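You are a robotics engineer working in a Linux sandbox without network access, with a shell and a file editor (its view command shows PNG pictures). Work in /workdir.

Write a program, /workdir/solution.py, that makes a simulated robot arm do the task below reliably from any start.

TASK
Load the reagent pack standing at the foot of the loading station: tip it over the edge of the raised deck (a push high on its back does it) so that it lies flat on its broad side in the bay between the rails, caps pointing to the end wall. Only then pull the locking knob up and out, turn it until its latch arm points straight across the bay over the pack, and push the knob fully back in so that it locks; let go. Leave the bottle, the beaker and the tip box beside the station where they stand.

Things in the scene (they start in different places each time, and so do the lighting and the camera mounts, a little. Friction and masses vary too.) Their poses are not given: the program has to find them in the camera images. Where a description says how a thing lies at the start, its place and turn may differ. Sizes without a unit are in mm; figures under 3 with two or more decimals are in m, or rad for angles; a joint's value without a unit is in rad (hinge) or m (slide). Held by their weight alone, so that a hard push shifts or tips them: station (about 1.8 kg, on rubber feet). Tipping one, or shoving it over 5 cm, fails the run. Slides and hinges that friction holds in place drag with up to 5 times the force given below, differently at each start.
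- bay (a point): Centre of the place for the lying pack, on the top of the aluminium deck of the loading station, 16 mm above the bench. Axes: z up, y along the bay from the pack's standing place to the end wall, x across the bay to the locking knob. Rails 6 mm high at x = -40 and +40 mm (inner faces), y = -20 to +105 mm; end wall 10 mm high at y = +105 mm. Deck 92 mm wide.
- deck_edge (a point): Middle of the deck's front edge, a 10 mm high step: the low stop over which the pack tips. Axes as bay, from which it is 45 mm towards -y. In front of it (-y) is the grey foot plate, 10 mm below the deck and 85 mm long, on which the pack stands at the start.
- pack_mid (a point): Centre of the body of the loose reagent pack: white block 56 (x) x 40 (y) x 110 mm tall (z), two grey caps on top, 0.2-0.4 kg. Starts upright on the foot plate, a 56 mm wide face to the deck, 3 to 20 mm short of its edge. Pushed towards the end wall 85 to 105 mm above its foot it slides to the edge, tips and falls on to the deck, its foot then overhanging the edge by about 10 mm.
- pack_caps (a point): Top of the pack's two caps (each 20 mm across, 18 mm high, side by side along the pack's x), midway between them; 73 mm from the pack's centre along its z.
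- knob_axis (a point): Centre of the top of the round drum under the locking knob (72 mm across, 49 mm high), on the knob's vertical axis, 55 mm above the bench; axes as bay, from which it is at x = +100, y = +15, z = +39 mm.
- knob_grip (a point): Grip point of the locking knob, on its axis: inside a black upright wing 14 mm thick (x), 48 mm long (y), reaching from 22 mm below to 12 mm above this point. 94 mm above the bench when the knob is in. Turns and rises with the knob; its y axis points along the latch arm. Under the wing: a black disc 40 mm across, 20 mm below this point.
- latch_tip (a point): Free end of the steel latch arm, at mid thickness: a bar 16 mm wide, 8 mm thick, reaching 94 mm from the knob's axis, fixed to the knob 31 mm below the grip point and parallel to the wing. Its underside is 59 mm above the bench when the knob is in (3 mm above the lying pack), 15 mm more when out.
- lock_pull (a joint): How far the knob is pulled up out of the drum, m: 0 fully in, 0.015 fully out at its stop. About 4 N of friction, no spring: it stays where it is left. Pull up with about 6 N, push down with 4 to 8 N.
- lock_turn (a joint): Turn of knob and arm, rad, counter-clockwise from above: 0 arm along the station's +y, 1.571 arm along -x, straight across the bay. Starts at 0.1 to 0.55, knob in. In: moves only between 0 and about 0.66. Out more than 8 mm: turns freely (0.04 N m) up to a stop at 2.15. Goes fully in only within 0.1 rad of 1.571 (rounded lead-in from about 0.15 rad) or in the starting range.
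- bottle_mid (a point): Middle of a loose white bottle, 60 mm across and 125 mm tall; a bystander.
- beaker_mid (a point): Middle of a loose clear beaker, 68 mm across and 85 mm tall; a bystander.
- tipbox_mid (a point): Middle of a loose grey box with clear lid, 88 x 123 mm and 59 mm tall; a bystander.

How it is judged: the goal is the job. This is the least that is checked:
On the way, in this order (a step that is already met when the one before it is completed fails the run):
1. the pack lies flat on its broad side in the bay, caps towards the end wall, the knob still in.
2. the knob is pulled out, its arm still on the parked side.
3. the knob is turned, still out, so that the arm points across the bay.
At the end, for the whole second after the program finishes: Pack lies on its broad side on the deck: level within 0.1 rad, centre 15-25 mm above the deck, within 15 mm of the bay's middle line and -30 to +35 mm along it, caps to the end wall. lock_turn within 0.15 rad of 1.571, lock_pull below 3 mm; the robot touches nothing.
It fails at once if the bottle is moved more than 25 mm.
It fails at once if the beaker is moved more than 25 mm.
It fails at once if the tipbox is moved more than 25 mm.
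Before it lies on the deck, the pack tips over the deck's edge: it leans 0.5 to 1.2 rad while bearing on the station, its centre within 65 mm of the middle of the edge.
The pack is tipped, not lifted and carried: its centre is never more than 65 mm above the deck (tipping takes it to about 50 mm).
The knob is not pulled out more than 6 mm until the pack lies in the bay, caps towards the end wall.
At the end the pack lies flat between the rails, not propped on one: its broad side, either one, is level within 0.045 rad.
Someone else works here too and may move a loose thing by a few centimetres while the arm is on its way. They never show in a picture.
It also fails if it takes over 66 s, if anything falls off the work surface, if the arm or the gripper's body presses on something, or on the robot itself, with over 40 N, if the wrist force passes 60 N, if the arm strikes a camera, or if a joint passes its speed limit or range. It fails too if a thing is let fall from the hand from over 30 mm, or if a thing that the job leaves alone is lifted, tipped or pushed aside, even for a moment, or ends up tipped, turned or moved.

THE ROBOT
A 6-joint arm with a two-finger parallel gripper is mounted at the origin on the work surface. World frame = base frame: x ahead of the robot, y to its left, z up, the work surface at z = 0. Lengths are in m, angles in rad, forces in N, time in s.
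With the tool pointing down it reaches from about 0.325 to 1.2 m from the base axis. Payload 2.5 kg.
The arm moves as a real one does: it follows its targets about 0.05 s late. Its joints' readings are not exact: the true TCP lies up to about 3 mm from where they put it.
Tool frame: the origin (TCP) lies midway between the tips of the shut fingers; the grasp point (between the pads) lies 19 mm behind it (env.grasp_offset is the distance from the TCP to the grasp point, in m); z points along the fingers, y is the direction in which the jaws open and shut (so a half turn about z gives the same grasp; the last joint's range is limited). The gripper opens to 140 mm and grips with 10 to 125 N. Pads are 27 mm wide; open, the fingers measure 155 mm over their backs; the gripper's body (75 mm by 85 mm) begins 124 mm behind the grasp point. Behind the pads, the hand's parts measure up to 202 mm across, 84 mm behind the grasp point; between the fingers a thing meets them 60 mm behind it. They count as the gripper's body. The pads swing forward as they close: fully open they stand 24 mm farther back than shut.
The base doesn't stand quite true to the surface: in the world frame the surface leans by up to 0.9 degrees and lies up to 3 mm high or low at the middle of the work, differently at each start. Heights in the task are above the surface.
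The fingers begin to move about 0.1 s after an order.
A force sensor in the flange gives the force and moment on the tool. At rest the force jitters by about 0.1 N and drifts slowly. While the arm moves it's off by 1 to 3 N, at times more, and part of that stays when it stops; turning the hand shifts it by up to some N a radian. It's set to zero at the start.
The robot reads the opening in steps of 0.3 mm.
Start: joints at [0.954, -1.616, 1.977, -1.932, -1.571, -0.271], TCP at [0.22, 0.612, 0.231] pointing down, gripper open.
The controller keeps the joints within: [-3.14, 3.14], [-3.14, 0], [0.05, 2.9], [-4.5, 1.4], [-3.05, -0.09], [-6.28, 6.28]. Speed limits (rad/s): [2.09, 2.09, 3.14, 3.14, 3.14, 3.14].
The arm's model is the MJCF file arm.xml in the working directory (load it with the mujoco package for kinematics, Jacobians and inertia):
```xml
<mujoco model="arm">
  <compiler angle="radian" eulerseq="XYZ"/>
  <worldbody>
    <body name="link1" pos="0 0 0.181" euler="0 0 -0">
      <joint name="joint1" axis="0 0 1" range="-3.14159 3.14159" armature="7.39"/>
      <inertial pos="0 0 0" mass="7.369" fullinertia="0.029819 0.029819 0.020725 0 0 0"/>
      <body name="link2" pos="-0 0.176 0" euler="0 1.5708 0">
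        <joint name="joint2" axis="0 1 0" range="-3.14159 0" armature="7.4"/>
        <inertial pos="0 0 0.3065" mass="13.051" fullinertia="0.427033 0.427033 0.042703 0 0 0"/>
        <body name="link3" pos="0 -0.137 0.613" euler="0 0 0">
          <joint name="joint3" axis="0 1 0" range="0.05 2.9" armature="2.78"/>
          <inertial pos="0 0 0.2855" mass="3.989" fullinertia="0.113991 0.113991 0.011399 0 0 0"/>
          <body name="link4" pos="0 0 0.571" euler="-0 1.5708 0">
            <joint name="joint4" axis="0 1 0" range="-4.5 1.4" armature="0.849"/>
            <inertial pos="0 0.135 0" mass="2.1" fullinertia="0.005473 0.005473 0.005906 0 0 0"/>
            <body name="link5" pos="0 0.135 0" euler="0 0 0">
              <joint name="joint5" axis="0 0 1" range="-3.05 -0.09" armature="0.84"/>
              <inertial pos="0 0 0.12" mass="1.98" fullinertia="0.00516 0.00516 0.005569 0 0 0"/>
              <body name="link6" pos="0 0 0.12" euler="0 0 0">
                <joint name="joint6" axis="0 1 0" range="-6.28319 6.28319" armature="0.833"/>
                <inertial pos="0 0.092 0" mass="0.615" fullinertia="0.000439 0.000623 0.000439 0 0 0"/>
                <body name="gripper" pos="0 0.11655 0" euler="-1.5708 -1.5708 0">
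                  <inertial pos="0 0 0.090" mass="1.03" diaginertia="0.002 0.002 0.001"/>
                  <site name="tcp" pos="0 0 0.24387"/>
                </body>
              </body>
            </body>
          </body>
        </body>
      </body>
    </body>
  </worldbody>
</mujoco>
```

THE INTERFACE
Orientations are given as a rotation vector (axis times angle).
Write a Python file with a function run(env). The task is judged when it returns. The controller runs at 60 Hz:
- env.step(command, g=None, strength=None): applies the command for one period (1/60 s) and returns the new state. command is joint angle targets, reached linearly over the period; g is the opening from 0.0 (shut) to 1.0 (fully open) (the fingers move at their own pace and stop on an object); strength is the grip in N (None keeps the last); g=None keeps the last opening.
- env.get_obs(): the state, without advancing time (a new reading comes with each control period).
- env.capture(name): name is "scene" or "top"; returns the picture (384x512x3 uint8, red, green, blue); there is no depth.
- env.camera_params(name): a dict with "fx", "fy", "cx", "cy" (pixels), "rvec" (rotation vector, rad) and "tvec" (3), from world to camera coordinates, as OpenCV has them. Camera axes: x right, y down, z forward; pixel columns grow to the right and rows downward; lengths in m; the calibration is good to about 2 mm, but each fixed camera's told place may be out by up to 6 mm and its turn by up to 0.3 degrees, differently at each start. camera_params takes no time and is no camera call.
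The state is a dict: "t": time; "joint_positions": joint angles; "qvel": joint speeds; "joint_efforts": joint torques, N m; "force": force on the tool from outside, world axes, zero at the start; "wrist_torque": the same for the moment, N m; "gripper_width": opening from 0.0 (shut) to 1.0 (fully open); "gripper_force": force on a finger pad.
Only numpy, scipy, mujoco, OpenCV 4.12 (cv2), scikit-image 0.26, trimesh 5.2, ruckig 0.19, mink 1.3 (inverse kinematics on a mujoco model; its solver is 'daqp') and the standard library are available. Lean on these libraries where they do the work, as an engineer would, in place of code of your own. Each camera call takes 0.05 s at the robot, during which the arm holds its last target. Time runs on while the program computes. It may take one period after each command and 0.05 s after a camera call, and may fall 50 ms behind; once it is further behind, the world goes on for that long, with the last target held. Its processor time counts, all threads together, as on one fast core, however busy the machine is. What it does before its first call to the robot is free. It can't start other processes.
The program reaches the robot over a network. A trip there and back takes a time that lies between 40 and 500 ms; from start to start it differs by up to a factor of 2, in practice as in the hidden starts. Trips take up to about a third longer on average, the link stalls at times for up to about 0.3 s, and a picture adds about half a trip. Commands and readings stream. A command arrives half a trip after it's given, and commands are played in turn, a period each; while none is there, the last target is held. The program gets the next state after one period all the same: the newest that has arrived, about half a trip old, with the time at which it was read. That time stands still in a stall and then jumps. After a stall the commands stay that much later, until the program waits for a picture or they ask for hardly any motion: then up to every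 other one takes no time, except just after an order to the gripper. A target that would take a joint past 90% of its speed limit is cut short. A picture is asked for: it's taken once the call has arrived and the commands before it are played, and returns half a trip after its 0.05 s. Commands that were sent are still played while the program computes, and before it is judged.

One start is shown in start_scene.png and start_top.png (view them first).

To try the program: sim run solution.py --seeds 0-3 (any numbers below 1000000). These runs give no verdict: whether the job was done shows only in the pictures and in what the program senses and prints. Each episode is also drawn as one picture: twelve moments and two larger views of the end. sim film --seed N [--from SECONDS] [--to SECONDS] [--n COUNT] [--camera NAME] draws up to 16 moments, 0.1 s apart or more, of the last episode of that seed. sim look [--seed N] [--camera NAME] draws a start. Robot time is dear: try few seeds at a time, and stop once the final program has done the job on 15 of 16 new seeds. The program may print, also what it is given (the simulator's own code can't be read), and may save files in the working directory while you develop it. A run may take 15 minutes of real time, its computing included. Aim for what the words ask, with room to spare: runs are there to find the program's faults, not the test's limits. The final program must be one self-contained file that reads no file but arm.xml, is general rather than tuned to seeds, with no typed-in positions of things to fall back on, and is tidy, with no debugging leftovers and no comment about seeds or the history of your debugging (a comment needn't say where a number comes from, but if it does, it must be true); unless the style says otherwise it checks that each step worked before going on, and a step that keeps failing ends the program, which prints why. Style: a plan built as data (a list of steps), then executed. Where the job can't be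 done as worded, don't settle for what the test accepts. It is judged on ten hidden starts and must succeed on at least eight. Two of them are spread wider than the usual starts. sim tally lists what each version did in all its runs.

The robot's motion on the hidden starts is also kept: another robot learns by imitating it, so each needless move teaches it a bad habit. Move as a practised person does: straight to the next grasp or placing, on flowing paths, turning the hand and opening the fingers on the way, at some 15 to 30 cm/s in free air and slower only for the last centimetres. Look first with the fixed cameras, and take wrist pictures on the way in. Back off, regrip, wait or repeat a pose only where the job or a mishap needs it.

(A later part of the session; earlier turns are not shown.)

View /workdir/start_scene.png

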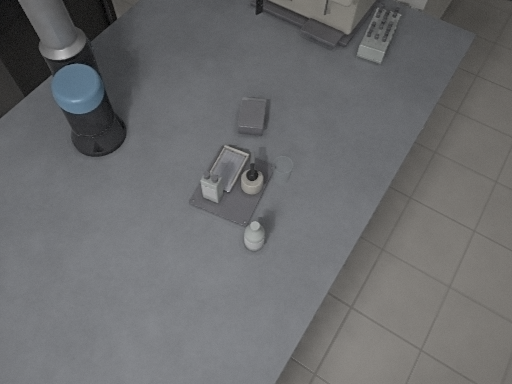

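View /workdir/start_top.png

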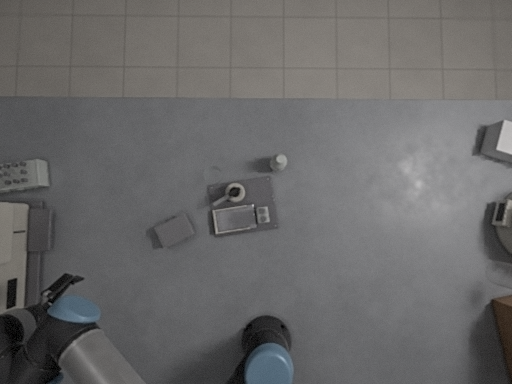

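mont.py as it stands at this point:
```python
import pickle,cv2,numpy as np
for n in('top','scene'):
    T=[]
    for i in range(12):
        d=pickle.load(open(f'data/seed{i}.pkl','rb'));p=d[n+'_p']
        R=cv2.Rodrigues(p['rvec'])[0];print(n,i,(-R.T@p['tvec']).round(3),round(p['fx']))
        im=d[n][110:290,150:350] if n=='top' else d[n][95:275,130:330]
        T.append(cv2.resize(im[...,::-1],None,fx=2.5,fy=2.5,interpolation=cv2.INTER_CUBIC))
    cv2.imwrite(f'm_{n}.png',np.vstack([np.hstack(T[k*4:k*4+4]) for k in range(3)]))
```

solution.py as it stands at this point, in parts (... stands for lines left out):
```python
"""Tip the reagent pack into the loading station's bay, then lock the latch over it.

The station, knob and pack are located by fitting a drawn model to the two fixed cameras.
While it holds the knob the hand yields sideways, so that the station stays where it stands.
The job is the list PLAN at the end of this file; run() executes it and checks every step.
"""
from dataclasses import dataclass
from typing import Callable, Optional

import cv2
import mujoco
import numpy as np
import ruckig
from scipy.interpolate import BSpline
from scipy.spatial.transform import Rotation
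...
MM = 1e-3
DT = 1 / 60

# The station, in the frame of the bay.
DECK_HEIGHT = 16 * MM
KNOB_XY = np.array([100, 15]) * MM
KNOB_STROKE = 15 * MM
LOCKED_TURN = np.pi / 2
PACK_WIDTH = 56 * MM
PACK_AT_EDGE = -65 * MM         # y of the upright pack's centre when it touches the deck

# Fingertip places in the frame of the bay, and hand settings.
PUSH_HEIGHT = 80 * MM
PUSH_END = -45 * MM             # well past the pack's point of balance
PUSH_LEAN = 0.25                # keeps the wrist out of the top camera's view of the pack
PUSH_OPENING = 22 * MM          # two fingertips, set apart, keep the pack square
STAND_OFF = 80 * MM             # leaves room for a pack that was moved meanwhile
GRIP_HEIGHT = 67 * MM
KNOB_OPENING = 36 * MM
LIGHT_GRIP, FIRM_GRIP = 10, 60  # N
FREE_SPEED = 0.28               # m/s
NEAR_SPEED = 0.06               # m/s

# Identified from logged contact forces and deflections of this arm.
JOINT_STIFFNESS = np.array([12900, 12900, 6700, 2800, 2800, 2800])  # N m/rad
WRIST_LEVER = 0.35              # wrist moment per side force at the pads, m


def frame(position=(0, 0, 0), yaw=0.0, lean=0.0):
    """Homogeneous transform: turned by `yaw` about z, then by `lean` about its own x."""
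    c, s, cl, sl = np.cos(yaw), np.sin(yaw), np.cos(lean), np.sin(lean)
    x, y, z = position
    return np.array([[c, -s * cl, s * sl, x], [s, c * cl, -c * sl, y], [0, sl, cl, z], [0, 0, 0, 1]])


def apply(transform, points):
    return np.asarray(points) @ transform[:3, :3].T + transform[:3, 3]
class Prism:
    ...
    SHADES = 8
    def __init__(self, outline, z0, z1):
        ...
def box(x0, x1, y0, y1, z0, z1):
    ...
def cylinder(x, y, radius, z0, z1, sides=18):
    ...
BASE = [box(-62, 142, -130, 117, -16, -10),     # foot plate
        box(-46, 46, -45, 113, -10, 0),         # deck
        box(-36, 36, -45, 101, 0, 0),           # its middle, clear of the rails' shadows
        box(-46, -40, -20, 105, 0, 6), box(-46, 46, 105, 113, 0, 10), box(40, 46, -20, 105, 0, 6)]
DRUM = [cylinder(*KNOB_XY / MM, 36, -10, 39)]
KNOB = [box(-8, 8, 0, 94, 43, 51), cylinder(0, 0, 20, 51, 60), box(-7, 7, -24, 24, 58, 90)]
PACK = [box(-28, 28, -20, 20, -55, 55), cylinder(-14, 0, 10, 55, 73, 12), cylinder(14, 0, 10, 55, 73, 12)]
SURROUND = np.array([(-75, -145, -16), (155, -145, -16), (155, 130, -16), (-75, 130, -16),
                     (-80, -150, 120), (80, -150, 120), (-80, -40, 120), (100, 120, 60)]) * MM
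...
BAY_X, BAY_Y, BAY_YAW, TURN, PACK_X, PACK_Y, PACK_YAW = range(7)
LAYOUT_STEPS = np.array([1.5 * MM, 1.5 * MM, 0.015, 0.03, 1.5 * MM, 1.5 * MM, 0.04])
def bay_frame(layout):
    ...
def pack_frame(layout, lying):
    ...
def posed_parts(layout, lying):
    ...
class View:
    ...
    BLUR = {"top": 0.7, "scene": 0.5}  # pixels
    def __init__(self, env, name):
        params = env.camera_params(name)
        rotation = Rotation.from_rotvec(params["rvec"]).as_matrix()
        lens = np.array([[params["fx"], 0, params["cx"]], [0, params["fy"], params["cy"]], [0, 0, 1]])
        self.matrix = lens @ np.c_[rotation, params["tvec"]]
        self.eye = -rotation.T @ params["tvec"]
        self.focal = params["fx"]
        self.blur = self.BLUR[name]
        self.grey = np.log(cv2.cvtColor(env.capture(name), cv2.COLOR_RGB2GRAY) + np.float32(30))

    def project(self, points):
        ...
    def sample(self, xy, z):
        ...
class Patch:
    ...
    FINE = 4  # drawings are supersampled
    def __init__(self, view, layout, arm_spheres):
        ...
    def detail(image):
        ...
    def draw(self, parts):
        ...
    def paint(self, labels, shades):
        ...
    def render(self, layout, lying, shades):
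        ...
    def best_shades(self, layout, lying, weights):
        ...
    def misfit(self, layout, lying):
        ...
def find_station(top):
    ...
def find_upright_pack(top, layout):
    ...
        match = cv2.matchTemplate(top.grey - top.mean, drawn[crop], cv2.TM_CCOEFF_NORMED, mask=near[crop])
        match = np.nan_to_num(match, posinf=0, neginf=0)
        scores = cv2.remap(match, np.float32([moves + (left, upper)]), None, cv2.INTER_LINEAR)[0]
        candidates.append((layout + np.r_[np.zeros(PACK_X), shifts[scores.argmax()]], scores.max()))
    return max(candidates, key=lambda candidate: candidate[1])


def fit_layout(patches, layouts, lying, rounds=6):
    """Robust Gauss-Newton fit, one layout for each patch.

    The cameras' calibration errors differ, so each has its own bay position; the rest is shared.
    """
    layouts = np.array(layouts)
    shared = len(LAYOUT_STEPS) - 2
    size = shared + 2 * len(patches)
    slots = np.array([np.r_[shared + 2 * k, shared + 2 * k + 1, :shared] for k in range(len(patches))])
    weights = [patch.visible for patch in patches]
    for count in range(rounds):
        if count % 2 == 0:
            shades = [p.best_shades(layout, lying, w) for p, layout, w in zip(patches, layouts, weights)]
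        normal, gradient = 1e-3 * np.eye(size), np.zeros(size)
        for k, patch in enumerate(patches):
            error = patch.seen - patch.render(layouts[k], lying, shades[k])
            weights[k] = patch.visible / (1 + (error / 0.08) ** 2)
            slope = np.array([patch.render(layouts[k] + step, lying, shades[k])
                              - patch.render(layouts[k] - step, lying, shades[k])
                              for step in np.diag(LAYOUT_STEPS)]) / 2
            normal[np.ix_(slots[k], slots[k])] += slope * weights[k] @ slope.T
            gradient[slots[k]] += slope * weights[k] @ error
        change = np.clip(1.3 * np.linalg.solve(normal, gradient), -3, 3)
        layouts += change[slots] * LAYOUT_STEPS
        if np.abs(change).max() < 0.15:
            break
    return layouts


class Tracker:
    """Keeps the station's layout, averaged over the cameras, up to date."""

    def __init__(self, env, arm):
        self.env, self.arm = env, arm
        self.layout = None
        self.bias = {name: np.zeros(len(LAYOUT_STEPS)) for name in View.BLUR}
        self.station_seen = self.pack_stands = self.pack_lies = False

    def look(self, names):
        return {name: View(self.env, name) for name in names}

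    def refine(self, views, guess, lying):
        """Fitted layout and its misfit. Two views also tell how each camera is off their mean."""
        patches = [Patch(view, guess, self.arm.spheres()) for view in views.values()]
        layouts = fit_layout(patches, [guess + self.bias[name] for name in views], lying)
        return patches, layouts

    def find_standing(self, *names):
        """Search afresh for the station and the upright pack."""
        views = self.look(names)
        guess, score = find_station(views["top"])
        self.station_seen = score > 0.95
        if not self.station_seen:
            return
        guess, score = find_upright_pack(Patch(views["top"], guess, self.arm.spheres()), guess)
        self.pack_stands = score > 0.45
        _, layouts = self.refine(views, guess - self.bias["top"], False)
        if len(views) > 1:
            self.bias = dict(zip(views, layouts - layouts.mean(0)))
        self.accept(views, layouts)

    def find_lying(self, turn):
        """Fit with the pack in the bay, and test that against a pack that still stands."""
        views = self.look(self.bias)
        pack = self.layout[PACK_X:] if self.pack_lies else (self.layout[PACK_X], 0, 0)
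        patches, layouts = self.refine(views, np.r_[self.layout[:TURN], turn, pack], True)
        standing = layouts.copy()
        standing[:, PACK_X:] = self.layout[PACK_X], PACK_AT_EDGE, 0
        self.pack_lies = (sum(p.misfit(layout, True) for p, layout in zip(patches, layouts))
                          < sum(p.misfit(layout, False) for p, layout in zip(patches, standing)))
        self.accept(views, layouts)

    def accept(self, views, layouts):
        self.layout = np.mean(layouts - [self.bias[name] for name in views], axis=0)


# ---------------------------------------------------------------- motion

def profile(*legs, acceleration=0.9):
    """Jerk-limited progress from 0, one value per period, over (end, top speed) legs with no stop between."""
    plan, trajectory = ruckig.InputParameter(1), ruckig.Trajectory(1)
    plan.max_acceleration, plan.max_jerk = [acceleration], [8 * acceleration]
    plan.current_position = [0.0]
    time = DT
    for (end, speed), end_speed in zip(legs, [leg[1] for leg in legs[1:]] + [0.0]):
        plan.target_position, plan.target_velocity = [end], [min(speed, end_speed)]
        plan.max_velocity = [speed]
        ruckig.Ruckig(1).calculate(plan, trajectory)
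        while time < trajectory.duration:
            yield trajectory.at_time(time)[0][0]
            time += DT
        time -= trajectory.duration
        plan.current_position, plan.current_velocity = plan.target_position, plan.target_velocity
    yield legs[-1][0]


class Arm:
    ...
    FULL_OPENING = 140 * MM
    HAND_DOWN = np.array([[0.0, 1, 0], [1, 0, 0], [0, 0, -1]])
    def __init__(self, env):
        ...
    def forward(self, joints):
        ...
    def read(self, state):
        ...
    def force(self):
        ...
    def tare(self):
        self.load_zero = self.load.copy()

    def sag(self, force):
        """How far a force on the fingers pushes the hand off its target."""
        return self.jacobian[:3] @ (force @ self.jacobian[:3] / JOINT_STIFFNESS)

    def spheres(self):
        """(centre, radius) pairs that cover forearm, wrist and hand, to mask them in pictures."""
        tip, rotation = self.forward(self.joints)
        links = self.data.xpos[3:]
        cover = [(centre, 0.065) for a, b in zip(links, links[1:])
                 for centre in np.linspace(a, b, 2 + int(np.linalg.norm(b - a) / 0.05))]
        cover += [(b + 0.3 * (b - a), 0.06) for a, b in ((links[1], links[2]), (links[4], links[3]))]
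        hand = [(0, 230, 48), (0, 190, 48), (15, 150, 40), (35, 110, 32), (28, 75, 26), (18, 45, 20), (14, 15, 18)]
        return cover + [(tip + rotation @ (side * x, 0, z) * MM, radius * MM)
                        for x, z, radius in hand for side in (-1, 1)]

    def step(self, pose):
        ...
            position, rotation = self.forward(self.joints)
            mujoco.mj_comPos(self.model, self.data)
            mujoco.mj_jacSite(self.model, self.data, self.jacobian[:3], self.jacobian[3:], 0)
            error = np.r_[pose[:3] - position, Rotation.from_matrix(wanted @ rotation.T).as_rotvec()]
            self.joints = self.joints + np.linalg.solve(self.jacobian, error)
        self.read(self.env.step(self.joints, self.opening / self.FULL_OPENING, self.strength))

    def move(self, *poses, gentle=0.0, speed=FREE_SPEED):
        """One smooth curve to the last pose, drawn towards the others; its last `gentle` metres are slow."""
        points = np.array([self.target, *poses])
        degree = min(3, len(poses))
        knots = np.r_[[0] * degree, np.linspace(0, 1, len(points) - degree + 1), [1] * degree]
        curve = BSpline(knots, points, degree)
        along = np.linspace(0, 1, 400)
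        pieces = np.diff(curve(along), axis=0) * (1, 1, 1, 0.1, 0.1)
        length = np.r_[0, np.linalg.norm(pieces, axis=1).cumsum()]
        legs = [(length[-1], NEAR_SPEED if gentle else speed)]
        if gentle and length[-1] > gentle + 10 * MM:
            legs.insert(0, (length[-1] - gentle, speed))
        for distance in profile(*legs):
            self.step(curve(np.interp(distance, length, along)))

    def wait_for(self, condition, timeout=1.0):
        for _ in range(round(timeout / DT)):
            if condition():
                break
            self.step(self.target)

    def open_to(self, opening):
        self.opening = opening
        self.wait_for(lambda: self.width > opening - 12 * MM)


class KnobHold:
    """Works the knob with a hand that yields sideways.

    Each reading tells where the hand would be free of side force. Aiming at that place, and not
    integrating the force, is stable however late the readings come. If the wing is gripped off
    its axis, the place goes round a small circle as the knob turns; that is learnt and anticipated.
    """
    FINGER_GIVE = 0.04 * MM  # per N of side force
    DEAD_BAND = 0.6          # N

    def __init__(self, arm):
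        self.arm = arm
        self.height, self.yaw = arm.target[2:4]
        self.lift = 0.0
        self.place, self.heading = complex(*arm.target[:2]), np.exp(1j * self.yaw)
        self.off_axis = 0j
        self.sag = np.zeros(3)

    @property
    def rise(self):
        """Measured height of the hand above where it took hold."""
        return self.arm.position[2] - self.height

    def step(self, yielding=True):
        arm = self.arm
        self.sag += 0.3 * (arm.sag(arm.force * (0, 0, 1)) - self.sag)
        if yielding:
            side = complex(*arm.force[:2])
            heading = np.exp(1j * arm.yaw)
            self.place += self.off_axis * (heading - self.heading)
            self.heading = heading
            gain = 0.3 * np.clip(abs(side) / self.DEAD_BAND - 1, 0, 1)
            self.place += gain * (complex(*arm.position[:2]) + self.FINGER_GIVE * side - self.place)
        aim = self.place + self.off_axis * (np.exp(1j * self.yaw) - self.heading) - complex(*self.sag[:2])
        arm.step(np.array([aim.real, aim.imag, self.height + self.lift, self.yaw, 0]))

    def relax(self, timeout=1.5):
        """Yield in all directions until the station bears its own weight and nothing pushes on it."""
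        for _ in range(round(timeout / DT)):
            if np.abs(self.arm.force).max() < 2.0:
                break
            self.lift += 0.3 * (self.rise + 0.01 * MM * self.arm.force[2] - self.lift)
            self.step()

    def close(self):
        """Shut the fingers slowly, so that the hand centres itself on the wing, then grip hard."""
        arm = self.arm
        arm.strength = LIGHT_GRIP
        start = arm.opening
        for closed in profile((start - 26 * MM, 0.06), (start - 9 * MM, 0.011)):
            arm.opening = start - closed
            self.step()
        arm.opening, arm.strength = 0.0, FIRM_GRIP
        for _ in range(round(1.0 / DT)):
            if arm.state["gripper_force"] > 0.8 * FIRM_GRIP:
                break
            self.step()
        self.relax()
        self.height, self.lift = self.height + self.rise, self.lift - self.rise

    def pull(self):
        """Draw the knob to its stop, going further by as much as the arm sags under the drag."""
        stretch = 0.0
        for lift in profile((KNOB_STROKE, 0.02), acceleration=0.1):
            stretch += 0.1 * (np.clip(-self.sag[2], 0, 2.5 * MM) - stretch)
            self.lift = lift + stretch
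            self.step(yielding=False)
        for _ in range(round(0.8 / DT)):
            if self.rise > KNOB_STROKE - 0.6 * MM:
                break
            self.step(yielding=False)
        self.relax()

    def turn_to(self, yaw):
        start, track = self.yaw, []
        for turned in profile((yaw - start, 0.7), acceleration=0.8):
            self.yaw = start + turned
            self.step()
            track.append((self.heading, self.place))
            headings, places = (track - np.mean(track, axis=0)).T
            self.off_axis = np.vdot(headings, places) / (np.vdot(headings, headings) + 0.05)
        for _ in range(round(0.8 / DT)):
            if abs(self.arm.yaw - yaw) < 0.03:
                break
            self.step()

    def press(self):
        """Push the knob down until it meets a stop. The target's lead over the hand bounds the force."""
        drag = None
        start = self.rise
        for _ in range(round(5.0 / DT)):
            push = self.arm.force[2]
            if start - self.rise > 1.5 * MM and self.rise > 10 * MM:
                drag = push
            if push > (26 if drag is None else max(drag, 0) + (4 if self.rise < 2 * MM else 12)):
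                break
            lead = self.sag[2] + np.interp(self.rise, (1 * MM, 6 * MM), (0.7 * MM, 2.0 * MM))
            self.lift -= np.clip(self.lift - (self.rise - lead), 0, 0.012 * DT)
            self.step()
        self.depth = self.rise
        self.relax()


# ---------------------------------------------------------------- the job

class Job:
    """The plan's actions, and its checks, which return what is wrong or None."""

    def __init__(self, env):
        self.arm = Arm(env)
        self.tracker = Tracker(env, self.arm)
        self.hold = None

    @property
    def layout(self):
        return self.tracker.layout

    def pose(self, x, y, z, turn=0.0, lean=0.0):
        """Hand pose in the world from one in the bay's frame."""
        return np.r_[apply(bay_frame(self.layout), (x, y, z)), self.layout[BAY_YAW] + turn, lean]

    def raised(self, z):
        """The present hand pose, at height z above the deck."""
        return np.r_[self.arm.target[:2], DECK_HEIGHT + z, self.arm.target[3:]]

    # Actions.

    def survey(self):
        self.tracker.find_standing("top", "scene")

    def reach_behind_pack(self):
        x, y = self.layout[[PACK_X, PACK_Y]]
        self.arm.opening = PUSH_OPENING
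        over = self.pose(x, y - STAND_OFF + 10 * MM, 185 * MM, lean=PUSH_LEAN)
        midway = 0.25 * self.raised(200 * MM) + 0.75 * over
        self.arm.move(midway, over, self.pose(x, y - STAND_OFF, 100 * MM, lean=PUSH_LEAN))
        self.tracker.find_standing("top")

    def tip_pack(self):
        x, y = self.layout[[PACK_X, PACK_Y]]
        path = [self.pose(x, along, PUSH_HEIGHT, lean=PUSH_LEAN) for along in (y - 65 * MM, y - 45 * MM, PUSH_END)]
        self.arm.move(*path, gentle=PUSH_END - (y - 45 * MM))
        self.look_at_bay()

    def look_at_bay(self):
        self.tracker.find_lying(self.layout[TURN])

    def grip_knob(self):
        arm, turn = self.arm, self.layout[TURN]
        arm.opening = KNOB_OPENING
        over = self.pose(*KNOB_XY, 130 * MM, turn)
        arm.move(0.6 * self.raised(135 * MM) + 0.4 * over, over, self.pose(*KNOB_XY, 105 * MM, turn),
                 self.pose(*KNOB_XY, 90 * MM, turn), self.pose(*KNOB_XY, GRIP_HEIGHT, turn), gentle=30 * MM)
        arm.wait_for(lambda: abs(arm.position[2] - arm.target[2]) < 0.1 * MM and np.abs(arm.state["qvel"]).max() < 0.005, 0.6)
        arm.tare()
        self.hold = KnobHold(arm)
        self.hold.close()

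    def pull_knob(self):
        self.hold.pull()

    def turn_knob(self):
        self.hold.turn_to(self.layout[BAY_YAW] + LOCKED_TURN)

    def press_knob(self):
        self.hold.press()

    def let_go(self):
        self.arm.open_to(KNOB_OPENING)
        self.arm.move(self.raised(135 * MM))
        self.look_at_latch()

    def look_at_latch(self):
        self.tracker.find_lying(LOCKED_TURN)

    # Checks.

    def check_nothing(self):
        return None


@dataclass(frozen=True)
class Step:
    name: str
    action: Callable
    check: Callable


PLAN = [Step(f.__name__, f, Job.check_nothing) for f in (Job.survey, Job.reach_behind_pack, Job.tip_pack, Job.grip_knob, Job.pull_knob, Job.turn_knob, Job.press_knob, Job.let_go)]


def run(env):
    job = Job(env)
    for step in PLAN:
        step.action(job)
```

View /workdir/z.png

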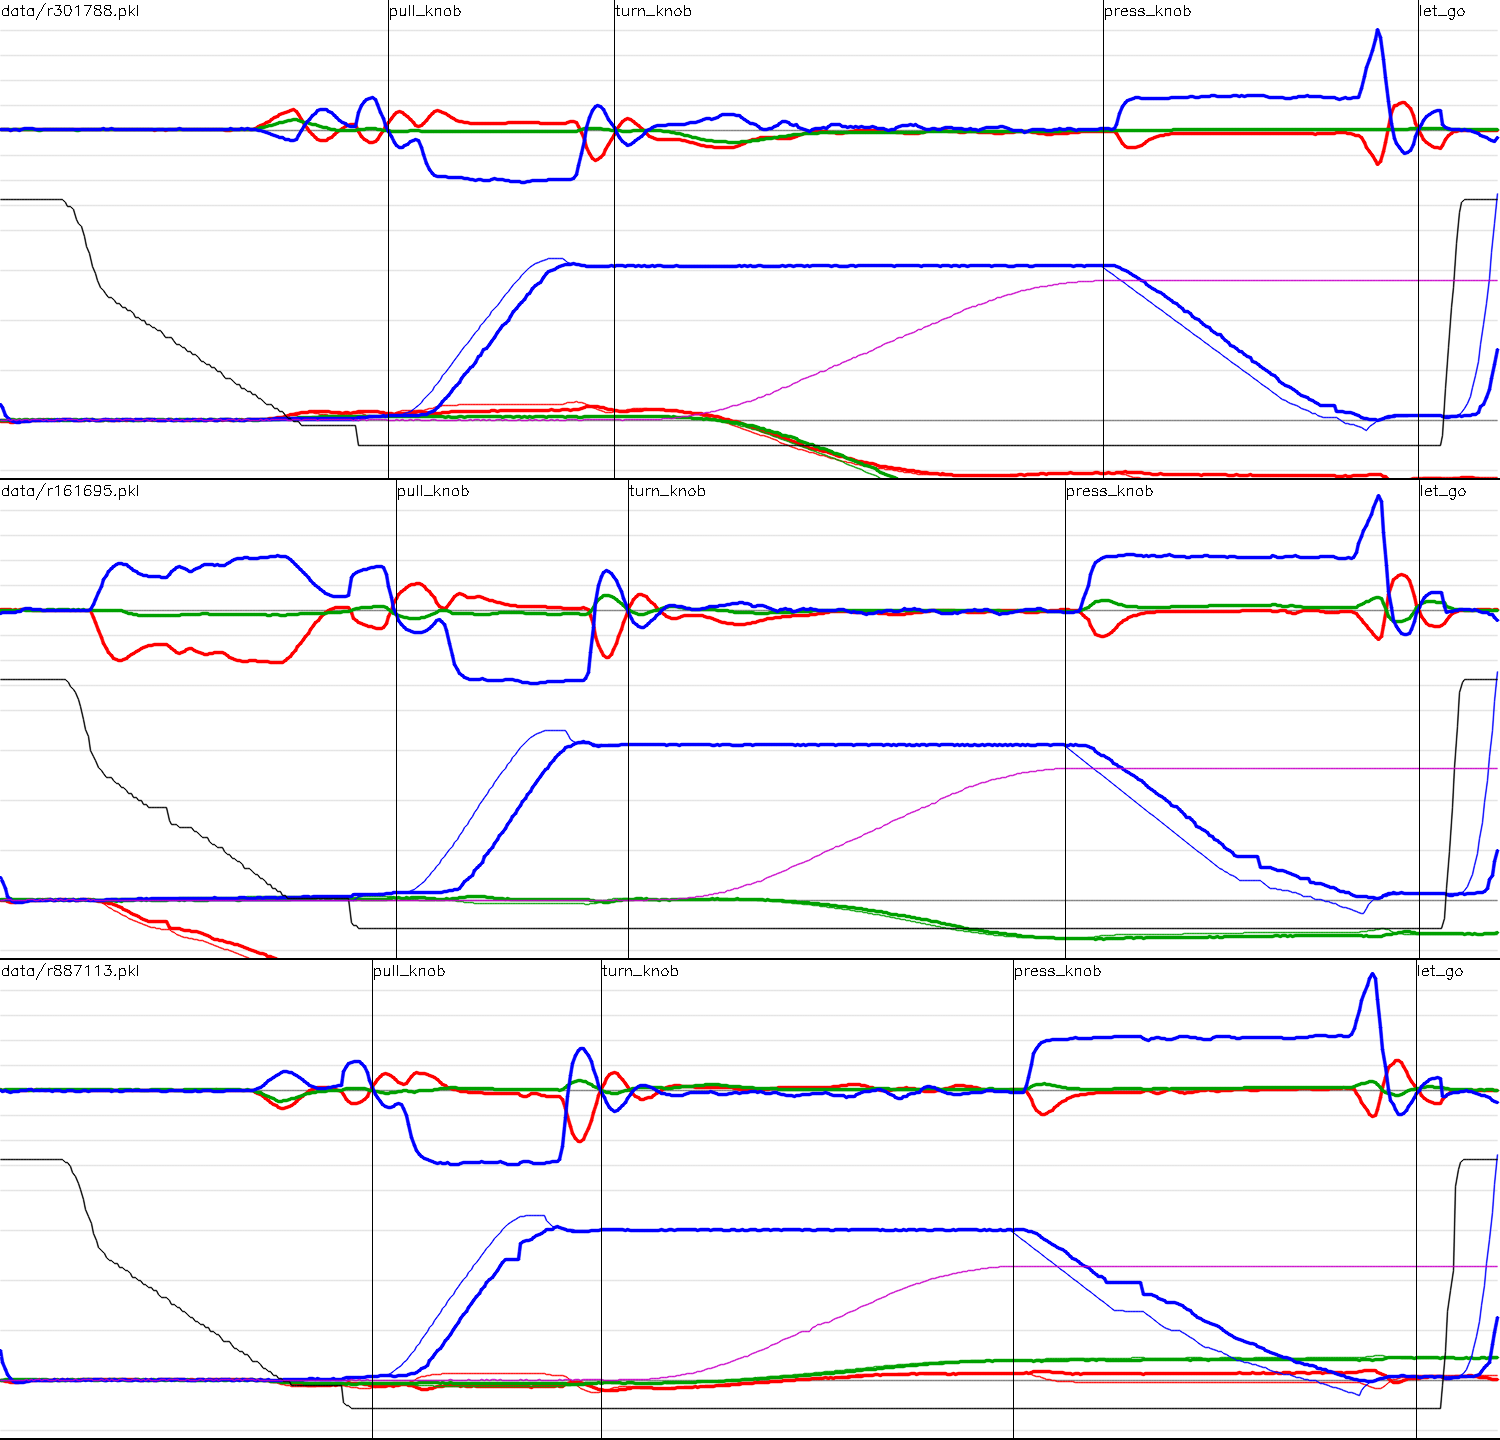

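```bash
cd /workdir; cat > fid.py <<'E'
import pickle,glob,sys
from solution import *
np.set_printoptions(precision=1,suppress=True,linewidth=200)
m=mujoco.MjModel.from_xml_path('arm.xml');d=mujoco.MjData(m)
class E:
    def __init__(s,im,p):s.capture=lambda n:im;s.camera_params=lambda n:p
def blob(im,V,c):
    b=im[...,2].astype(float)-im[...,0];b=b/(im.sum(2)+30.)
    n,lab,st,ce=cv2.connectedComponentsWithStats((b>.09).astype(np.uint8))
    u=V.project(c);ok=[i for i in range(1,n) if st[i,4]>150];i=min(ok,key=lambda i:np.linalg.norm(ce[i]-u))
    J=np.array([V.project(c+e)-u for e in np.eye(3)[:2]*1e-3]).T
    return np.r_[np.linalg.solve(J,ce[i]-u),np.sqrt(st[i,4]/np.pi)*apply(V.matrix,c)[2]/V.focal*1e3]
T=[]
for f in sorted(glob.glob('data/r*.pkl')):
    L=pickle.load(open(f,'rb'));t=np.array([l[2] for l in L['log'] if l[0]=='turn_knob'])
    A,e=np.linalg.lstsq(np.c_[np.ones(len(t)),np.exp(1j*t[:,3])],t[:,0]+1j*t[:,1],rcond=None)[0]
    k=apply(bay_frame(L['lay']),[.1,.015,0]);print(f,'seen-true knob',(k[:2]-[A.real,A.imag])*1e3,np.round(e*1e3,1))
    for tag,n,im,p,q in L['pics']:
        V=View(E(im,p),n)
        if q is None: print('   base',n,blob(im,V,np.array([0,0,.26])));continue
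        d.qpos[:]=q;mujoco.mj_kinematics(m,d);c=d.xpos[6]-d.xmat[6].reshape(3,3)[:,1]*.05
        print('  ',tag,n,blob(im,V,c))
        if tag=='tip_pack':T.append(im[...,::-1])
cv2.imwrite('z.png',np.vstack([np.hstack(T[0:6:2]),np.hstack(T[1:6:2])]))
E
python fid.py
```

View /workdir/z.png

```text
data/r161695.pkl seen-true knob [7.8 4.6] (0.1+5.6j)
   base top [37.2  1.8 60.2]
   base scene [17.9 -5.4 73.5]
   reach_behind_pack top [ 7.6  9.1 36.3]
   tip_pack top [ 6.4  8.8 36.9]
   tip_pack scene [11.1  3.1 44.2]
   let_go top [ 1.1  4.3 38.9]
   let_go scene [ 5.8 -5.3 43.6]
data/r301788.pkl seen-true knob [-4.9  9.7] (-0.1+11j)
   base top [30.1  6.7 55.7]
   base scene [ 23.9 -16.3  70.7]
   reach_behind_pack top [-2.9 16.5 36.1]
   tip_pack top [-3.7 15.5 36.8]
   tip_pack scene [13.  -7.7 45.6]
   let_go top [-6.7  7.2 37. ]
   let_go scene [ 15.1 -18.7  42.5]
data/r887113.pkl seen-true knob [ 1.1 -1.2] (-0.2-2.5j)
   base top [22.7 -2.8 65.7]
   base scene [ 20.2 -14.8  73.6]
   reach_behind_pack top [ 1.3  5.7 37.3]
   tip_pack top [ 1.3  5.8 37.8]
   tip_pack scene [11.6 -5.1 44.2]
   let_go top [-3.1 -2.6 39.4]
   let_go scene [  8.3 -15.4  42.7]
```

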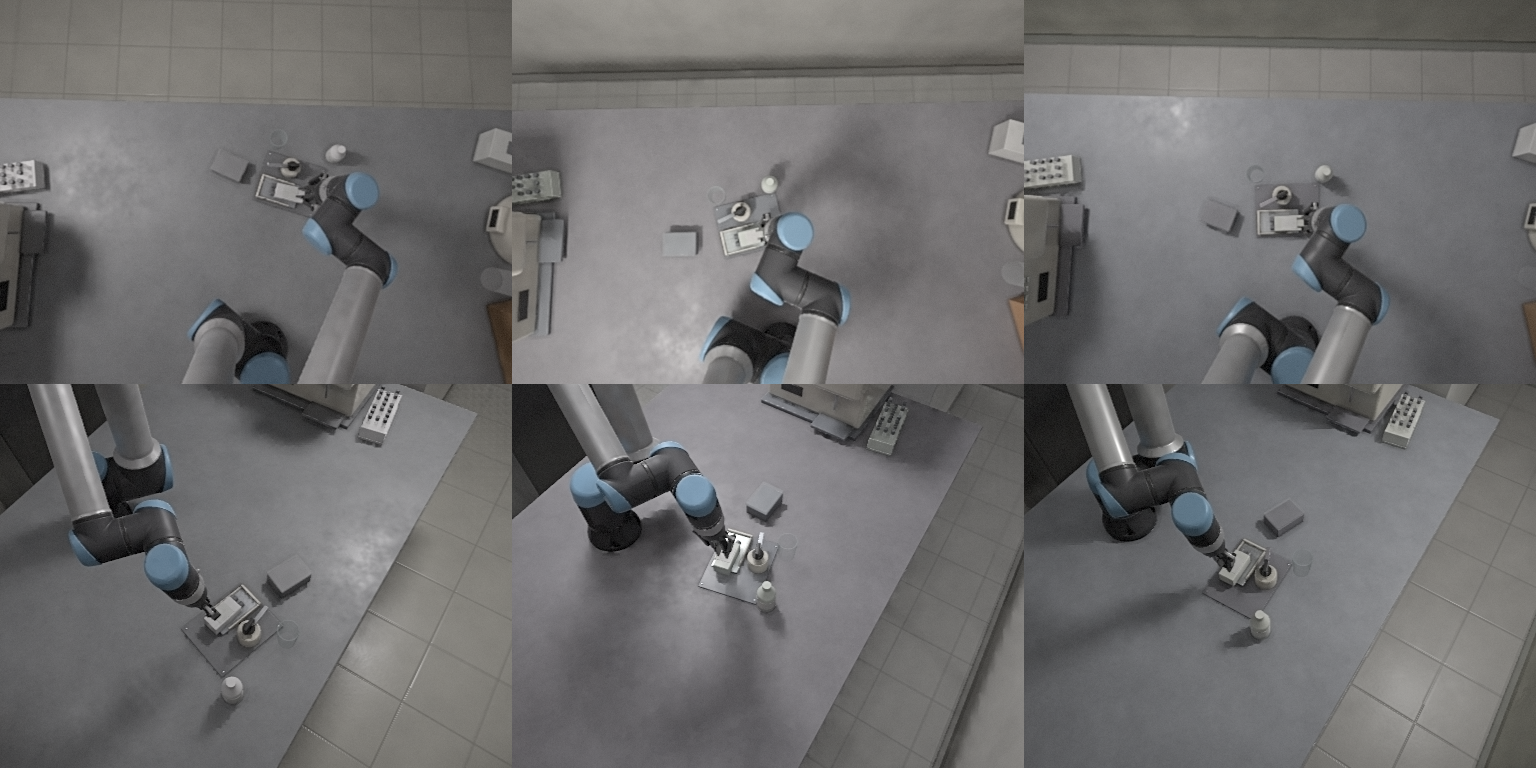

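```bash
cd /workdir; cat > edit.py <<'E'
s=open('solution.py').read()
def rep(a,b):
    global s
    assert s.count(a)==1,a
    s=s.replace(a,b)
def between(a,b,new):
    global s
    i=s.index(a);j=s.index(b,i) if b else len(s)
    s=s[:i]+new+s[j:]
rep('''to the two fixed cameras.
While it holds the knob the hand yields sideways, so that the station stays where it stands.''','''to the two fixed cameras,
whose calibration error is taken out by sighting the blue cap on the arm's own wrist.
While it holds the knob the hand yields, so that the station stays where it stands.''')
rep('GRIP_HEIGHT = 67','GRIP_HEIGHT = 69')
rep('''per side force at the pads, m
''','''per side force at the pads, m

# Fitted to pictures of the wrist and knob positions found by touch.
WRIST_CAP = np.array([0, -50, 120]) * MM  # centre of the blue cap as seen from above, on link5
CAP_TO_BENCH = 1.2              # camera error at the bench per error at the cap
''')
rep('''        self.grey = np.log(cv2.cvtColor(env.capture(name), cv2.COLOR_RGB2GRAY) + np.float32(30))
''','''        self.picture = env.capture(name)
        self.grey = np.log(cv2.cvtColor(self.picture, cv2.COLOR_RGB2GRAY) + np.float32(30))
''')
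rep('''def fit_layout(''','''def cap_offset(top, cap):
    """How far (x, y) from its known place the blue wrist cap appears, or None if it is not seen."""
    expected = top.project(cap)
    half = 36
    window = cv2.getRectSubPix(top.picture, (2 * half + 1,) * 2, tuple(expected)).astype(np.float32)
    blueness = window[..., 2] - window[..., 0]
    inside, outside = blueness[half - 5:half + 6, half - 5:half + 6].mean(), np.median(blueness)
    _, labels, _, centres = cv2.connectedComponentsWithStats(np.uint8(blueness > (inside + outside) / 2))
    if inside - outside < 12 or labels[half, half] == 0:
        return None
    pixels_per_mm = (top.project(cap + np.eye(3)[:2] * MM) - expected).T
    offset = np.linalg.solve(pixels_per_mm, centres[labels[half, half]] - half) * MM
    return offset if np.linalg.norm(offset) < 20 * MM else None


def fit_layout(''')
between('class Tracker:','# ---------------------------------------------------------------- motion','''class Tracker:
    """Keeps the layout, in the arm's coordinates, up to date."""

    def __init__(self, env, arm):
        self.env, self.arm = env, arm
        self.layout = None
        self.bias = {name: np.zeros(len(LAYOUT_STEPS)) for name in View.BLUR}  # seen minus true layout
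        self.station_seen = self.pack_stands = self.pack_lies = False

    def look(self, names):
        return {name: View(self.env, name) for name in names}

    def register(self, top):
        """Shift layout and camera biases so that the wrist cap is seen where the arm has it."""
        offset = cap_offset(top, self.arm.wrist_cap())
        if offset is not None:
            change = CAP_TO_BENCH * offset - self.bias["top"][:2]
            self.layout[:2] -= change
            for bias in self.bias.values():
                bias[:2] += change

    def find_standing(self, *names):
        """Search afresh for the station and the upright pack. Two views also tell how the cameras differ."""
        views = self.look(names)
        guess, score = find_station(views["top"])
        self.station_seen, self.pack_stands = score > 0.95, False
        if not self.station_seen:
            return
        patches = [Patch(view, guess, self.arm.spheres()) for view in views.values()]
        guess, score = find_upright_pack(patches[names.index("top")], guess)
        self.pack_stands = score > 0.45
        if not self.pack_stands:
            return
        layouts = fit_layout(patches, [guess] * len(patches), False)
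        if len(views) > 1:
            self.bias = dict(zip(names, layouts - layouts.mean(0)))
        self.layout = layouts[0] - self.bias[names[0]]
        self.register(views["top"])

    def find_lying(self, turn, *names):
        """Fit with the pack in the bay, and test that against a pack that still stands."""
        views = self.look(names)
        guess = np.r_[self.layout[:TURN], turn, self.layout[PACK_X], PACK_IN_BAY, 0]
        biases = np.array([self.bias[name] for name in names])
        patches = [Patch(view, guess, self.arm.spheres()) for view in views.values()]
        layouts = fit_layout(patches, guess + biases, True)
        standing = layouts.copy()
        standing[:, PACK_X:] = self.layout[PACK_X], PACK_AT_EDGE, 0
        self.pack_lies = (sum(p.misfit(layout, True) for p, layout in zip(patches, layouts))
                          < sum(p.misfit(layout, False) for p, layout in zip(patches, standing)))
        if self.pack_lies:
            self.layout = (layouts - biases).mean(0)
        if "top" in views:
            self.register(views["top"])


''')
rep('''when it touches the deck
''','''when it touches the deck
PACK_IN_BAY = -5 * MM           # and roughly of the tipped pack's
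''')
rep('''    def spheres(self):''','''    def wrist_cap(self):
        self.forward(self.joints)
        link = self.data.body("link5")
        return link.xpos + link.xmat.reshape(3, 3) @ WRIST_CAP

    def spheres(self):''')
between('    def wait_for(',None,'''    def wait_for(self, condition, timeout=1.0):
        for _ in periods(timeout, until=condition):
            self.step(self.target)

    def settle(self):
        self.wait_for(lambda: np.linalg.norm(self.position - self.target[:3]) < 0.2 * MM
                      and np.abs(self.state["qvel"]).max() < 0.005)

    def open_to(self, opening):
        self.opening = opening
        self.wait_for(lambda: self.width > opening - 15 * MM)


class KnobHold:
    """Works the knob with a hand that yields to it.

    Each reading tells where the hand would be free of side force. Aiming at that place, rather than
    integrating the force, tolerates late readings. If the wing is gripped off its axis, the place
    goes round a small circle as the knob turns; that is learnt and anticipated. Places are x + iy.
    """
    GIVE = 0.025 * MM   # allowance for the fingers' bending, per N of side force
    DEAD_BAND = 0.6     # N
    USUAL_DRAG = 8.0    # N, expected until it has been felt
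    MAX_DRAG = 23.0     # N
    MAX_TORQUE = 0.6    # N m

    def __init__(self, arm):
        self.arm = arm
        self.height, self.yaw = arm.target[2:4]
        self.lift = 0.0
        self.place, self.heading = complex(*arm.target[:2]), np.exp(1j * self.yaw)
        self.off_axis = 0j
        self.torque_zero = arm.state["wrist_torque"][2]

    @property
    def rise(self):
        """Measured height of the hand above where it took hold."""
        return self.arm.position[2] - self.height

    def step(self, drag=0.0, yielding=True):
        """One period. The target makes up for the arm's sag under `drag`, an upward force on the hand."""
        arm = self.arm
        if yielding:
            side = complex(*arm.force[:2])
            heading = np.exp(1j * arm.yaw)
            self.place += self.off_axis * (heading - self.heading)
            self.heading = heading
            gain = 0.35 * np.clip(abs(side) / self.DEAD_BAND - 1, 0, 1)
            self.place += gain * (complex(*arm.position[:2]) + self.GIVE * side - self.place)
        aim = self.place + self.off_axis * (np.exp(1j * self.yaw) - self.heading)
        position = (aim.real, aim.imag, self.height + self.lift) - arm.sag((0, 0, drag))
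        arm.step(np.r_[position, self.yaw, 0])

    def follow(self):
        """One period of yielding in height as well."""
        if abs(self.arm.force[2]) > 2 * self.DEAD_BAND:
            self.lift += 0.2 * (self.rise - self.lift)
        self.step()

    def relax(self):
        """Yield until the station bears its own weight and little else."""
        for _ in periods(1.0, until=lambda: np.abs(self.arm.force).max() < 3.0):
            self.follow()

    def close(self):
        """Shut the fingers slowly, so that the hand centres itself on the wing, then grip hard."""
        arm = self.arm
        start, arm.strength = arm.opening, LIGHT_GRIP
        for closed in profile((start - 23 * MM, 0.06), (start - 11 * MM, 0.012)):
            arm.opening = start - closed
            self.follow()
        arm.opening, arm.strength = 0.0, FIRM_GRIP
        for _ in periods(1.0, until=lambda: arm.state["gripper_force"] > 0.8 * FIRM_GRIP):
            self.follow()
        self.relax()
        self.height, self.lift = arm.position[2], 0.0

    def pull(self):
        """Draw the knob out by its stroke. The hand stays stiff: the station is light on its feet meanwhile."""
        start, drag = self.lift, 0.0
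        stroke = profile((KNOB_STROKE - start, 0.025), acceleration=0.15)
        for _ in periods(2.5, until=lambda: self.rise > KNOB_STROKE - 0.6 * MM):
            self.lift = start + next(stroke, KNOB_STROKE - start)
            felt = np.clip(self.arm.force[2], -self.MAX_DRAG, 0 if self.rise > start + MM else -self.USUAL_DRAG)
            drag += 0.12 * (felt - drag)
            self.step(drag, yielding=False)
        self.relax()

    def turn_to(self, yaw):
        """Turn the knob; stop short if it jams."""
        start, track = self.yaw, []
        for turned in profile((yaw - start, 0.9), acceleration=1.2):
            if abs(self.arm.state["wrist_torque"][2] - self.torque_zero) > self.MAX_TORQUE:
                self.yaw = self.arm.yaw
                break
            self.yaw = start + turned
            self.step()
            track.append((self.heading, self.place))
            headings, places = (track - np.mean(track, axis=0)).T
            self.off_axis = np.vdot(headings, places) / (np.vdot(headings, headings) + 0.05)
        for _ in periods(1.0, until=lambda: abs(self.arm.yaw - yaw) < 0.03):
            self.step()

    def press(self):
        """Push the knob down until it meets a stop. The target's small lead over the hand bounds the force."""
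        start, drag = self.rise, 0.0
        for _ in periods(6.0):
            push = self.arm.force[2]
            if self.rise > 10 * MM:
                felt = np.clip(push, 0 if self.rise < start - MM else self.USUAL_DRAG, self.MAX_DRAG)
                drag += 0.15 * (felt - drag)
            elif push > drag + (4 if self.rise < 1.5 * MM else 15):
                break
            lead = np.interp(self.rise, (1 * MM, 4 * MM), (0.7 * MM, 2.0 * MM))
            self.lift -= np.clip(self.lift - (self.rise - lead), 0, 0.018 * DT)
            self.step(drag)
        self.lift = self.rise
        self.step()


# ---------------------------------------------------------------- the job

class Job:
    """The plan's actions, remedies and checks. A check returns what is wrong, or None."""

    def __init__(self, env):
        self.arm = Arm(env)
        self.tracker = Tracker(env, self.arm)
        self.hold = None
        self.turn_trims = itertools.cycle((0.1, -0.1))

    @property
    def layout(self):
        return self.tracker.layout

    def pose(self, x, y, z, turn=0.0, lean=0.0):
        """Hand pose in the world from one in the bay's frame."""
        return np.r_[apply(bay_frame(self.layout), (x, y, z)), self.layout[BAY_YAW] + turn, lean]

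    def push_pose(self, y, z=PUSH_HEIGHT):
        """The leaning hand, in line with the pack."""
        return self.pose(self.layout[PACK_X], y, z, lean=PUSH_LEAN)

    def raised(self, z):
        """The present hand pose, at height z above the deck."""
        return np.r_[self.arm.target[:2], DECK_HEIGHT + z, self.arm.target[3:]]

    # Actions

    def survey(self):
        self.tracker.find_standing("top", "scene")

    def reach_behind_pack(self):
        """Arc over the pack and look again, since it may have been moved meanwhile."""
        behind = self.layout[PACK_Y] - STAND_OFF
        over = self.push_pose(behind + 10 * MM, 185 * MM)
        self.arm.opening = PUSH_OPENING
        self.arm.move(0.25 * self.raised(200 * MM) + 0.75 * over, over, self.push_pose(behind, 100 * MM))
        self.tracker.find_standing("top")

    def tip_pack(self):
        near = self.layout[PACK_Y] - 45 * MM
        self.arm.opening = PUSH_OPENING
        self.arm.move(*map(self.push_pose, (near - 20 * MM, near - 5 * MM, near + 10 * MM, PUSH_END)),
                      gentle=PUSH_END - near)
        self.look_at_bay()

    def look_at_bay(self):
        self.tracker.find_lying(self.layout[TURN], "top", "scene")

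    def grip_knob(self):
        descent = [self.pose(*KNOB_XY, z, self.layout[TURN]) for z in (130 * MM, 105 * MM, 90 * MM, GRIP_HEIGHT)]
        self.arm.opening = KNOB_OPENING
        self.arm.move(0.6 * self.raised(135 * MM) + 0.4 * descent[0], *descent, gentle=25 * MM)
        self.arm.settle()
        self.arm.tare()
        self.hold = KnobHold(self.arm)
        self.hold.close()

    def pull_knob(self):
        self.hold.pull()

    def turn_knob(self, trim=0.0):
        self.hold.turn_to(self.layout[BAY_YAW] + LOCKED_TURN + trim)

    def press_knob(self):
        self.hold.press()

    def let_go(self):
        self.arm.open_to(KNOB_OPENING)
        self.arm.move(self.raised(135 * MM))
        self.tracker.find_lying(LOCKED_TURN, "scene")

    # Remedies

    def slide_pack(self, y, grip_behind, height):
        """Take the pack by its sides, `grip_behind` its centre, and slide it to y on the bay's middle line."""
        arm = self.arm
        x, from_y, yaw = self.layout[PACK_X:]
        along = np.array([-np.sin(yaw), np.cos(yaw)])
        arm.open_to(PACK_WIDTH + 30 * MM)
        arm.move(*(self.pose(*((x, from_y) - along * (grip_behind + back)), z, yaw, PUSH_LEAN)
                   for back, z in ((50 * MM - grip_behind, PUSH_HEIGHT), (40 * MM - grip_behind, 60 * MM), (0, height))),
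                 gentle=40 * MM)
        arm.opening, arm.strength = 0.0, 2 * LIGHT_GRIP
        arm.wait_for(lambda: arm.state["gripper_force"] > LIGHT_GRIP, 1.5)
        arm.move(self.pose(0, y - grip_behind, height + MM, lean=PUSH_LEAN), gentle=np.inf)
        arm.settle()
        arm.open_to(PACK_WIDTH + 30 * MM)
        self.layout[PACK_X:] = 0, y, 0

    def back_off_and_look(self):
        self.arm.move(self.push_pose(self.layout[PACK_Y] - STAND_OFF))
        self.arm.opening = PUSH_OPENING
        self.arm.settle()
        self.tracker.find_standing("top")

    def line_up_pack(self):
        self.slide_pack(PACK_AT_EDGE - 8 * MM, grip_behind=0.0, height=60 * MM)
        self.back_off_and_look()

    def tip_again(self):
        self.back_off_and_look()
        if self.check_lined_up() is None:
            self.tip_pack()
        else:
            self.look_at_bay()

    def centre_lying_pack(self):
        self.slide_pack(PACK_IN_BAY, grip_behind=35 * MM, height=18 * MM)
        self.arm.move(self.push_pose(PUSH_END))
        self.look_at_bay()

    def grip_again(self):
        self.arm.open_to(KNOB_OPENING)
        self.arm.move(self.raised(160 * MM), self.push_pose(PUSH_END, 135 * MM))
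        self.look_at_bay()
        self.grip_knob()

    def press_again(self):
        self.pull_knob()
        self.turn_knob(next(self.turn_trims))
        self.press_knob()

    # Checks

    def check_found(self):
        if not self.tracker.station_seen:
            return "the station is not to be seen"
        if not self.tracker.pack_stands:
            return "no pack is seen standing on the foot plate"
        return None

    def check_lined_up(self):
        x, y, yaw = self.layout[PACK_X:]
        gap = PACK_AT_EDGE - y
        if abs(x) > 9.5 * MM or gap > 25 * MM or abs(yaw) > 0.25:
            return f"the pack stands {x / MM:.0f} mm aside, {gap / MM:.0f} mm from the edge, turned {yaw:.2f} rad"
        return self.check_found()

    def check_tipped(self):
        return None if self.tracker.pack_lies else "the pack is not seen lying on the deck"

    def check_between_rails(self):
        x, y, yaw = self.layout[PACK_X:]
        head = x - 55 * MM * np.sin(yaw)
        if abs(x) > 12 * MM or abs(head) > 14 * MM or not -24 * MM < y < 30 * MM:
            return f"the pack lies {x / MM:.0f} mm aside, {y / MM:.0f} mm along the bay, turned {yaw:.2f} rad"
        return self.check_tipped()

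    def check_grip(self):
        if not 8 * MM < self.arm.width < 17 * MM:
            return f"the fingers are {self.arm.width / MM:.0f} mm apart, so not flat on the knob's wing"
        return None

    def check_out(self):
        if self.hold.rise < 12 * MM:
            return f"the knob came out only {self.hold.rise / MM:.1f} mm"
        return self.check_grip()

    def check_turned(self):
        turn = self.arm.yaw - self.layout[BAY_YAW]
        if abs(turn - LOCKED_TURN) > 0.06:
            return f"the knob stopped turning at {turn:.2f} rad"
        return self.check_out()

    def check_in(self):
        if self.hold.rise > 1.5 * MM:
            return f"the knob is still {self.hold.rise / MM:.1f} mm out"
        return None

    def check_locked(self):
        if self.arm.width < KNOB_OPENING - 5 * MM:
            return "the fingers did not open"
        if abs(self.layout[TURN] - LOCKED_TURN) > 0.15:
            return self.check_tipped() or f"the latch is seen at {self.layout[TURN]:.2f} rad"
        return None


@dataclass(frozen=True)
class Step:
    name: str
    action: Optional[Callable]
    check: Callable
    remedy: Optional[Callable]


PLAN = [
    Step("find the station and the pack", Job.survey, Job.check_found, Job.survey),
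    Step("reach behind the pack", Job.reach_behind_pack, Job.check_found, Job.survey),
    Step("have the pack in line with the bay", None, Job.check_lined_up, Job.line_up_pack),
    Step("tip the pack over the edge", Job.tip_pack, Job.check_tipped, Job.tip_again),
    Step("have the pack between the rails", None, Job.check_between_rails, Job.centre_lying_pack),
    Step("grip the knob", Job.grip_knob, Job.check_grip, Job.grip_again),
    Step("pull the knob out", Job.pull_knob, Job.check_out, Job.pull_knob),
    Step("turn the latch across the bay", Job.turn_knob, Job.check_turned, None),
    Step("push the knob in", Job.press_knob, Job.check_in, Job.press_again),
    Step("let go", Job.let_go, Job.check_locked, None),
]
REMEDY_TRIES = 2


def run(env):
    job = Job(env)
    for step in PLAN:
        if step.action:
            step.action(job)
        fault = step.check(job)
        for _ in range(REMEDY_TRIES):
            if fault and step.remedy:
                print(f"Correcting '{step.name}': {fault}.")
                step.remedy(job)
                fault = step.check(job)
        if fault:
            print(f"Stopped at '{step.name}': {fault}.")
            return
    print("The pack is loaded and the latch is locked.")
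''')
rep('from dataclasses','import itertools\nfrom dataclasses')
rep('def profile(','''def periods(timeout, until=lambda: False):
    """Yields once per control period until the condition holds or the time is up."""
    return itertools.takewhile(lambda _: not until(), range(round(timeout / DT)))


def profile(''')
rep('gentle=0.0, speed=FREE_SPEED','gentle=0.0');rep('if gentle else speed','if gentle else FREE_SPEED');rep('- gentle, speed','- gentle, FREE_SPEED')
rep('''    half = 36
''','''    half = 36
    if not np.all((half < expected) & (expected < np.subtract(top.grey.shape[::-1], half))):
        return None
''')
open('solution.py','w').write(s)
E
python edit.py
cat > fid.py <<'E'
import pickle,glob,sys,solution
from solution import *
from scipy.optimize import least_squares
np.set_printoptions(precision=2,suppress=True,linewidth=200)
m=mujoco.MjModel.from_xml_path('arm.xml');d=mujoco.MjData(m)
class E:
    def __init__(s,im,p):s.capture=lambda n:im;s.camera_params=lambda n:p
D=[]
for f in sorted(glob.glob('data/r*.pkl')):
    L=pickle.load(open(f,'rb'));t=np.array([l[2] for l in L['log'] if l[0]=='turn_knob'])
    if not len(t):continue
    A,e=np.linalg.lstsq(np.c_[np.ones(len(t)),np.exp(1j*t[:,3])],t[:,0]+1j*t[:,1],rcond=None)[0]
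    V=View(E(*L['pics'][0][2:4]),'top');g,s1=find_station(V);P=Patch(V,g,[]);g,s2=find_upright_pack(P,g);g=fit_layout([P],[g],False)[0]
    err=apply(bay_frame(g),[.1,.015,0])[:2]-[A.real,A.imag]
    for tag,n,im,p,q in L['pics']:
        if q is None or n!='top':continue
        V=View(E(im,p),n);d.qpos[:]=q;mujoco.mj_kinematics(m,d);R=d.xmat[5].reshape(3,3).copy();c=d.xpos[5]+R@WRIST_CAP
        o=cap_offset(V,c);r=c-V.eye;M=np.c_[np.eye(2),-r[:2]/r[2]]@R
        D.append((f,tag,err*1e3,o*1e3,M))
res=lambda x:np.concatenate([e-x[3]*(o-M@x[:3]) for _,_,e,o,M in D])
print('now rms',np.sqrt((res(np.r_[0,0,0,CAP_TO_BENCH])**2).mean()))
x=least_squares(lambda x:np.r_[res(x),x[:3]*[.3,.05,.1]],[0,0,0,1.2]).x;print(WRIST_CAP*1e3+x[:3],x[3],res(x).std())
for a,r in zip(D,res(x).reshape(-1,2)):print(*a[:4],r)
E
python fid.py
python - <<'E'
import pickle
from solution import *
class E:
    def __init__(s,im,p):s.capture=lambda n:im;s.camera_params=lambda n:p
for i in range(12):
    d=pickle.load(open(f'data/seed{i}.pkl','rb'));V=View(E(d['top'],d['top_p']),'top');g,s1=find_station(V);P=Patch(V,g,[]);g,s2=find_upright_pack(P,g);print(i,round(s1,2),round(s2,2),g[4:],fit_layout([P],[g],False)[0][4:].round(3),V.project([.22,.612,.64]))
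E
```

```text
now rms 6.025084931288955
[ -2.   -40.52 117.81] 1.1572857606168816 1.0720980966968774
data/r161695.pkl reach_behind_pack [7.62 3.59] [ 6.9  10.98] [-0.15  1.87]
data/r161695.pkl tip_pack [7.62 3.59] [ 6.06 10.73] [-0.17  0.67]
data/r161695.pkl let_go [7.62 3.59] [2.36 7.28] [0.24 0.77]
data/r301788.pkl reach_behind_pack [-5.49 10.6 ] [-5.46 17.11] [-0.45 -0.82]
data/r301788.pkl tip_pack [-5.49 10.6 ] [-6.46 15.58] [ 0.36 -0.66]
data/r301788.pkl let_go [-5.49 10.6 ] [-8.26  7.84] [1.19 2.71]
data/r887113.pkl reach_behind_pack [ 1.92 -1.7 ] [2.44 7.1 ] [-1.2  -0.31]
data/r887113.pkl tip_pack [ 1.92 -1.7 ] [1.5  6.82] [-0.6  -1.57]
data/r887113.pkl let_go [ 1.92 -1.7 ] [-1.59  1.91] [ 0.39 -1.18]
0 1.58 0.76 [ 0.008 -0.075  0.   ] [ 0.006 -0.076  0.046] [-61.76963506 365.10137182]
1 1.53 0.7 [ 0.004 -0.077  0.   ] [ 0.004 -0.075  0.045] [-40.476279   362.64917898]
2 1.5 0.72 [-0.002 -0.073  0.   ] [-0.    -0.076 -0.065] [-53.32213537 353.22109179]
3 1.49 0.76 [-0.004 -0.077  0.   ] [-0.006 -0.078 -0.064] [-40.05348242 339.09056436]
4 1.51 0.71 [ 0.002 -0.079  0.   ] [ 0.001 -0.078 -0.077] [-41.26065395 350.92202805]
5 1.55 0.77 [-0.006 -0.079  0.   ] [-0.006 -0.079 -0.106] [-52.71343871 360.94677514]
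6 1.56 0.78 [ 0.008 -0.075  0.   ] [ 0.006 -0.075 -0.045] [-55.30855355 363.18674439]
7 1.49 0.69 [-0.002 -0.073  0.   ] [-0.002 -0.075  0.06 ] [-54.76236763 340.92229992]
8 1.39 0.57 [-0.006 -0.075  0.   ] [-0.005 -0.076  0.03 ] [-59.66049752 359.07341191]
9 1.5 0.65 [ 0.002 -0.073  0.   ] [ 0.003 -0.076  0.087] [-41.46438347 370.24465496]
10 1.6 0.72 [-0.002 -0.077  0.   ] [-0.    -0.082  0.043] [-46.17139365 346.31179927]
11 1.42 0.72 [-0.008 -0.075  0.   ] [-0.006 -0.073 -0.077] [-37.16957665 351.39356662]
```

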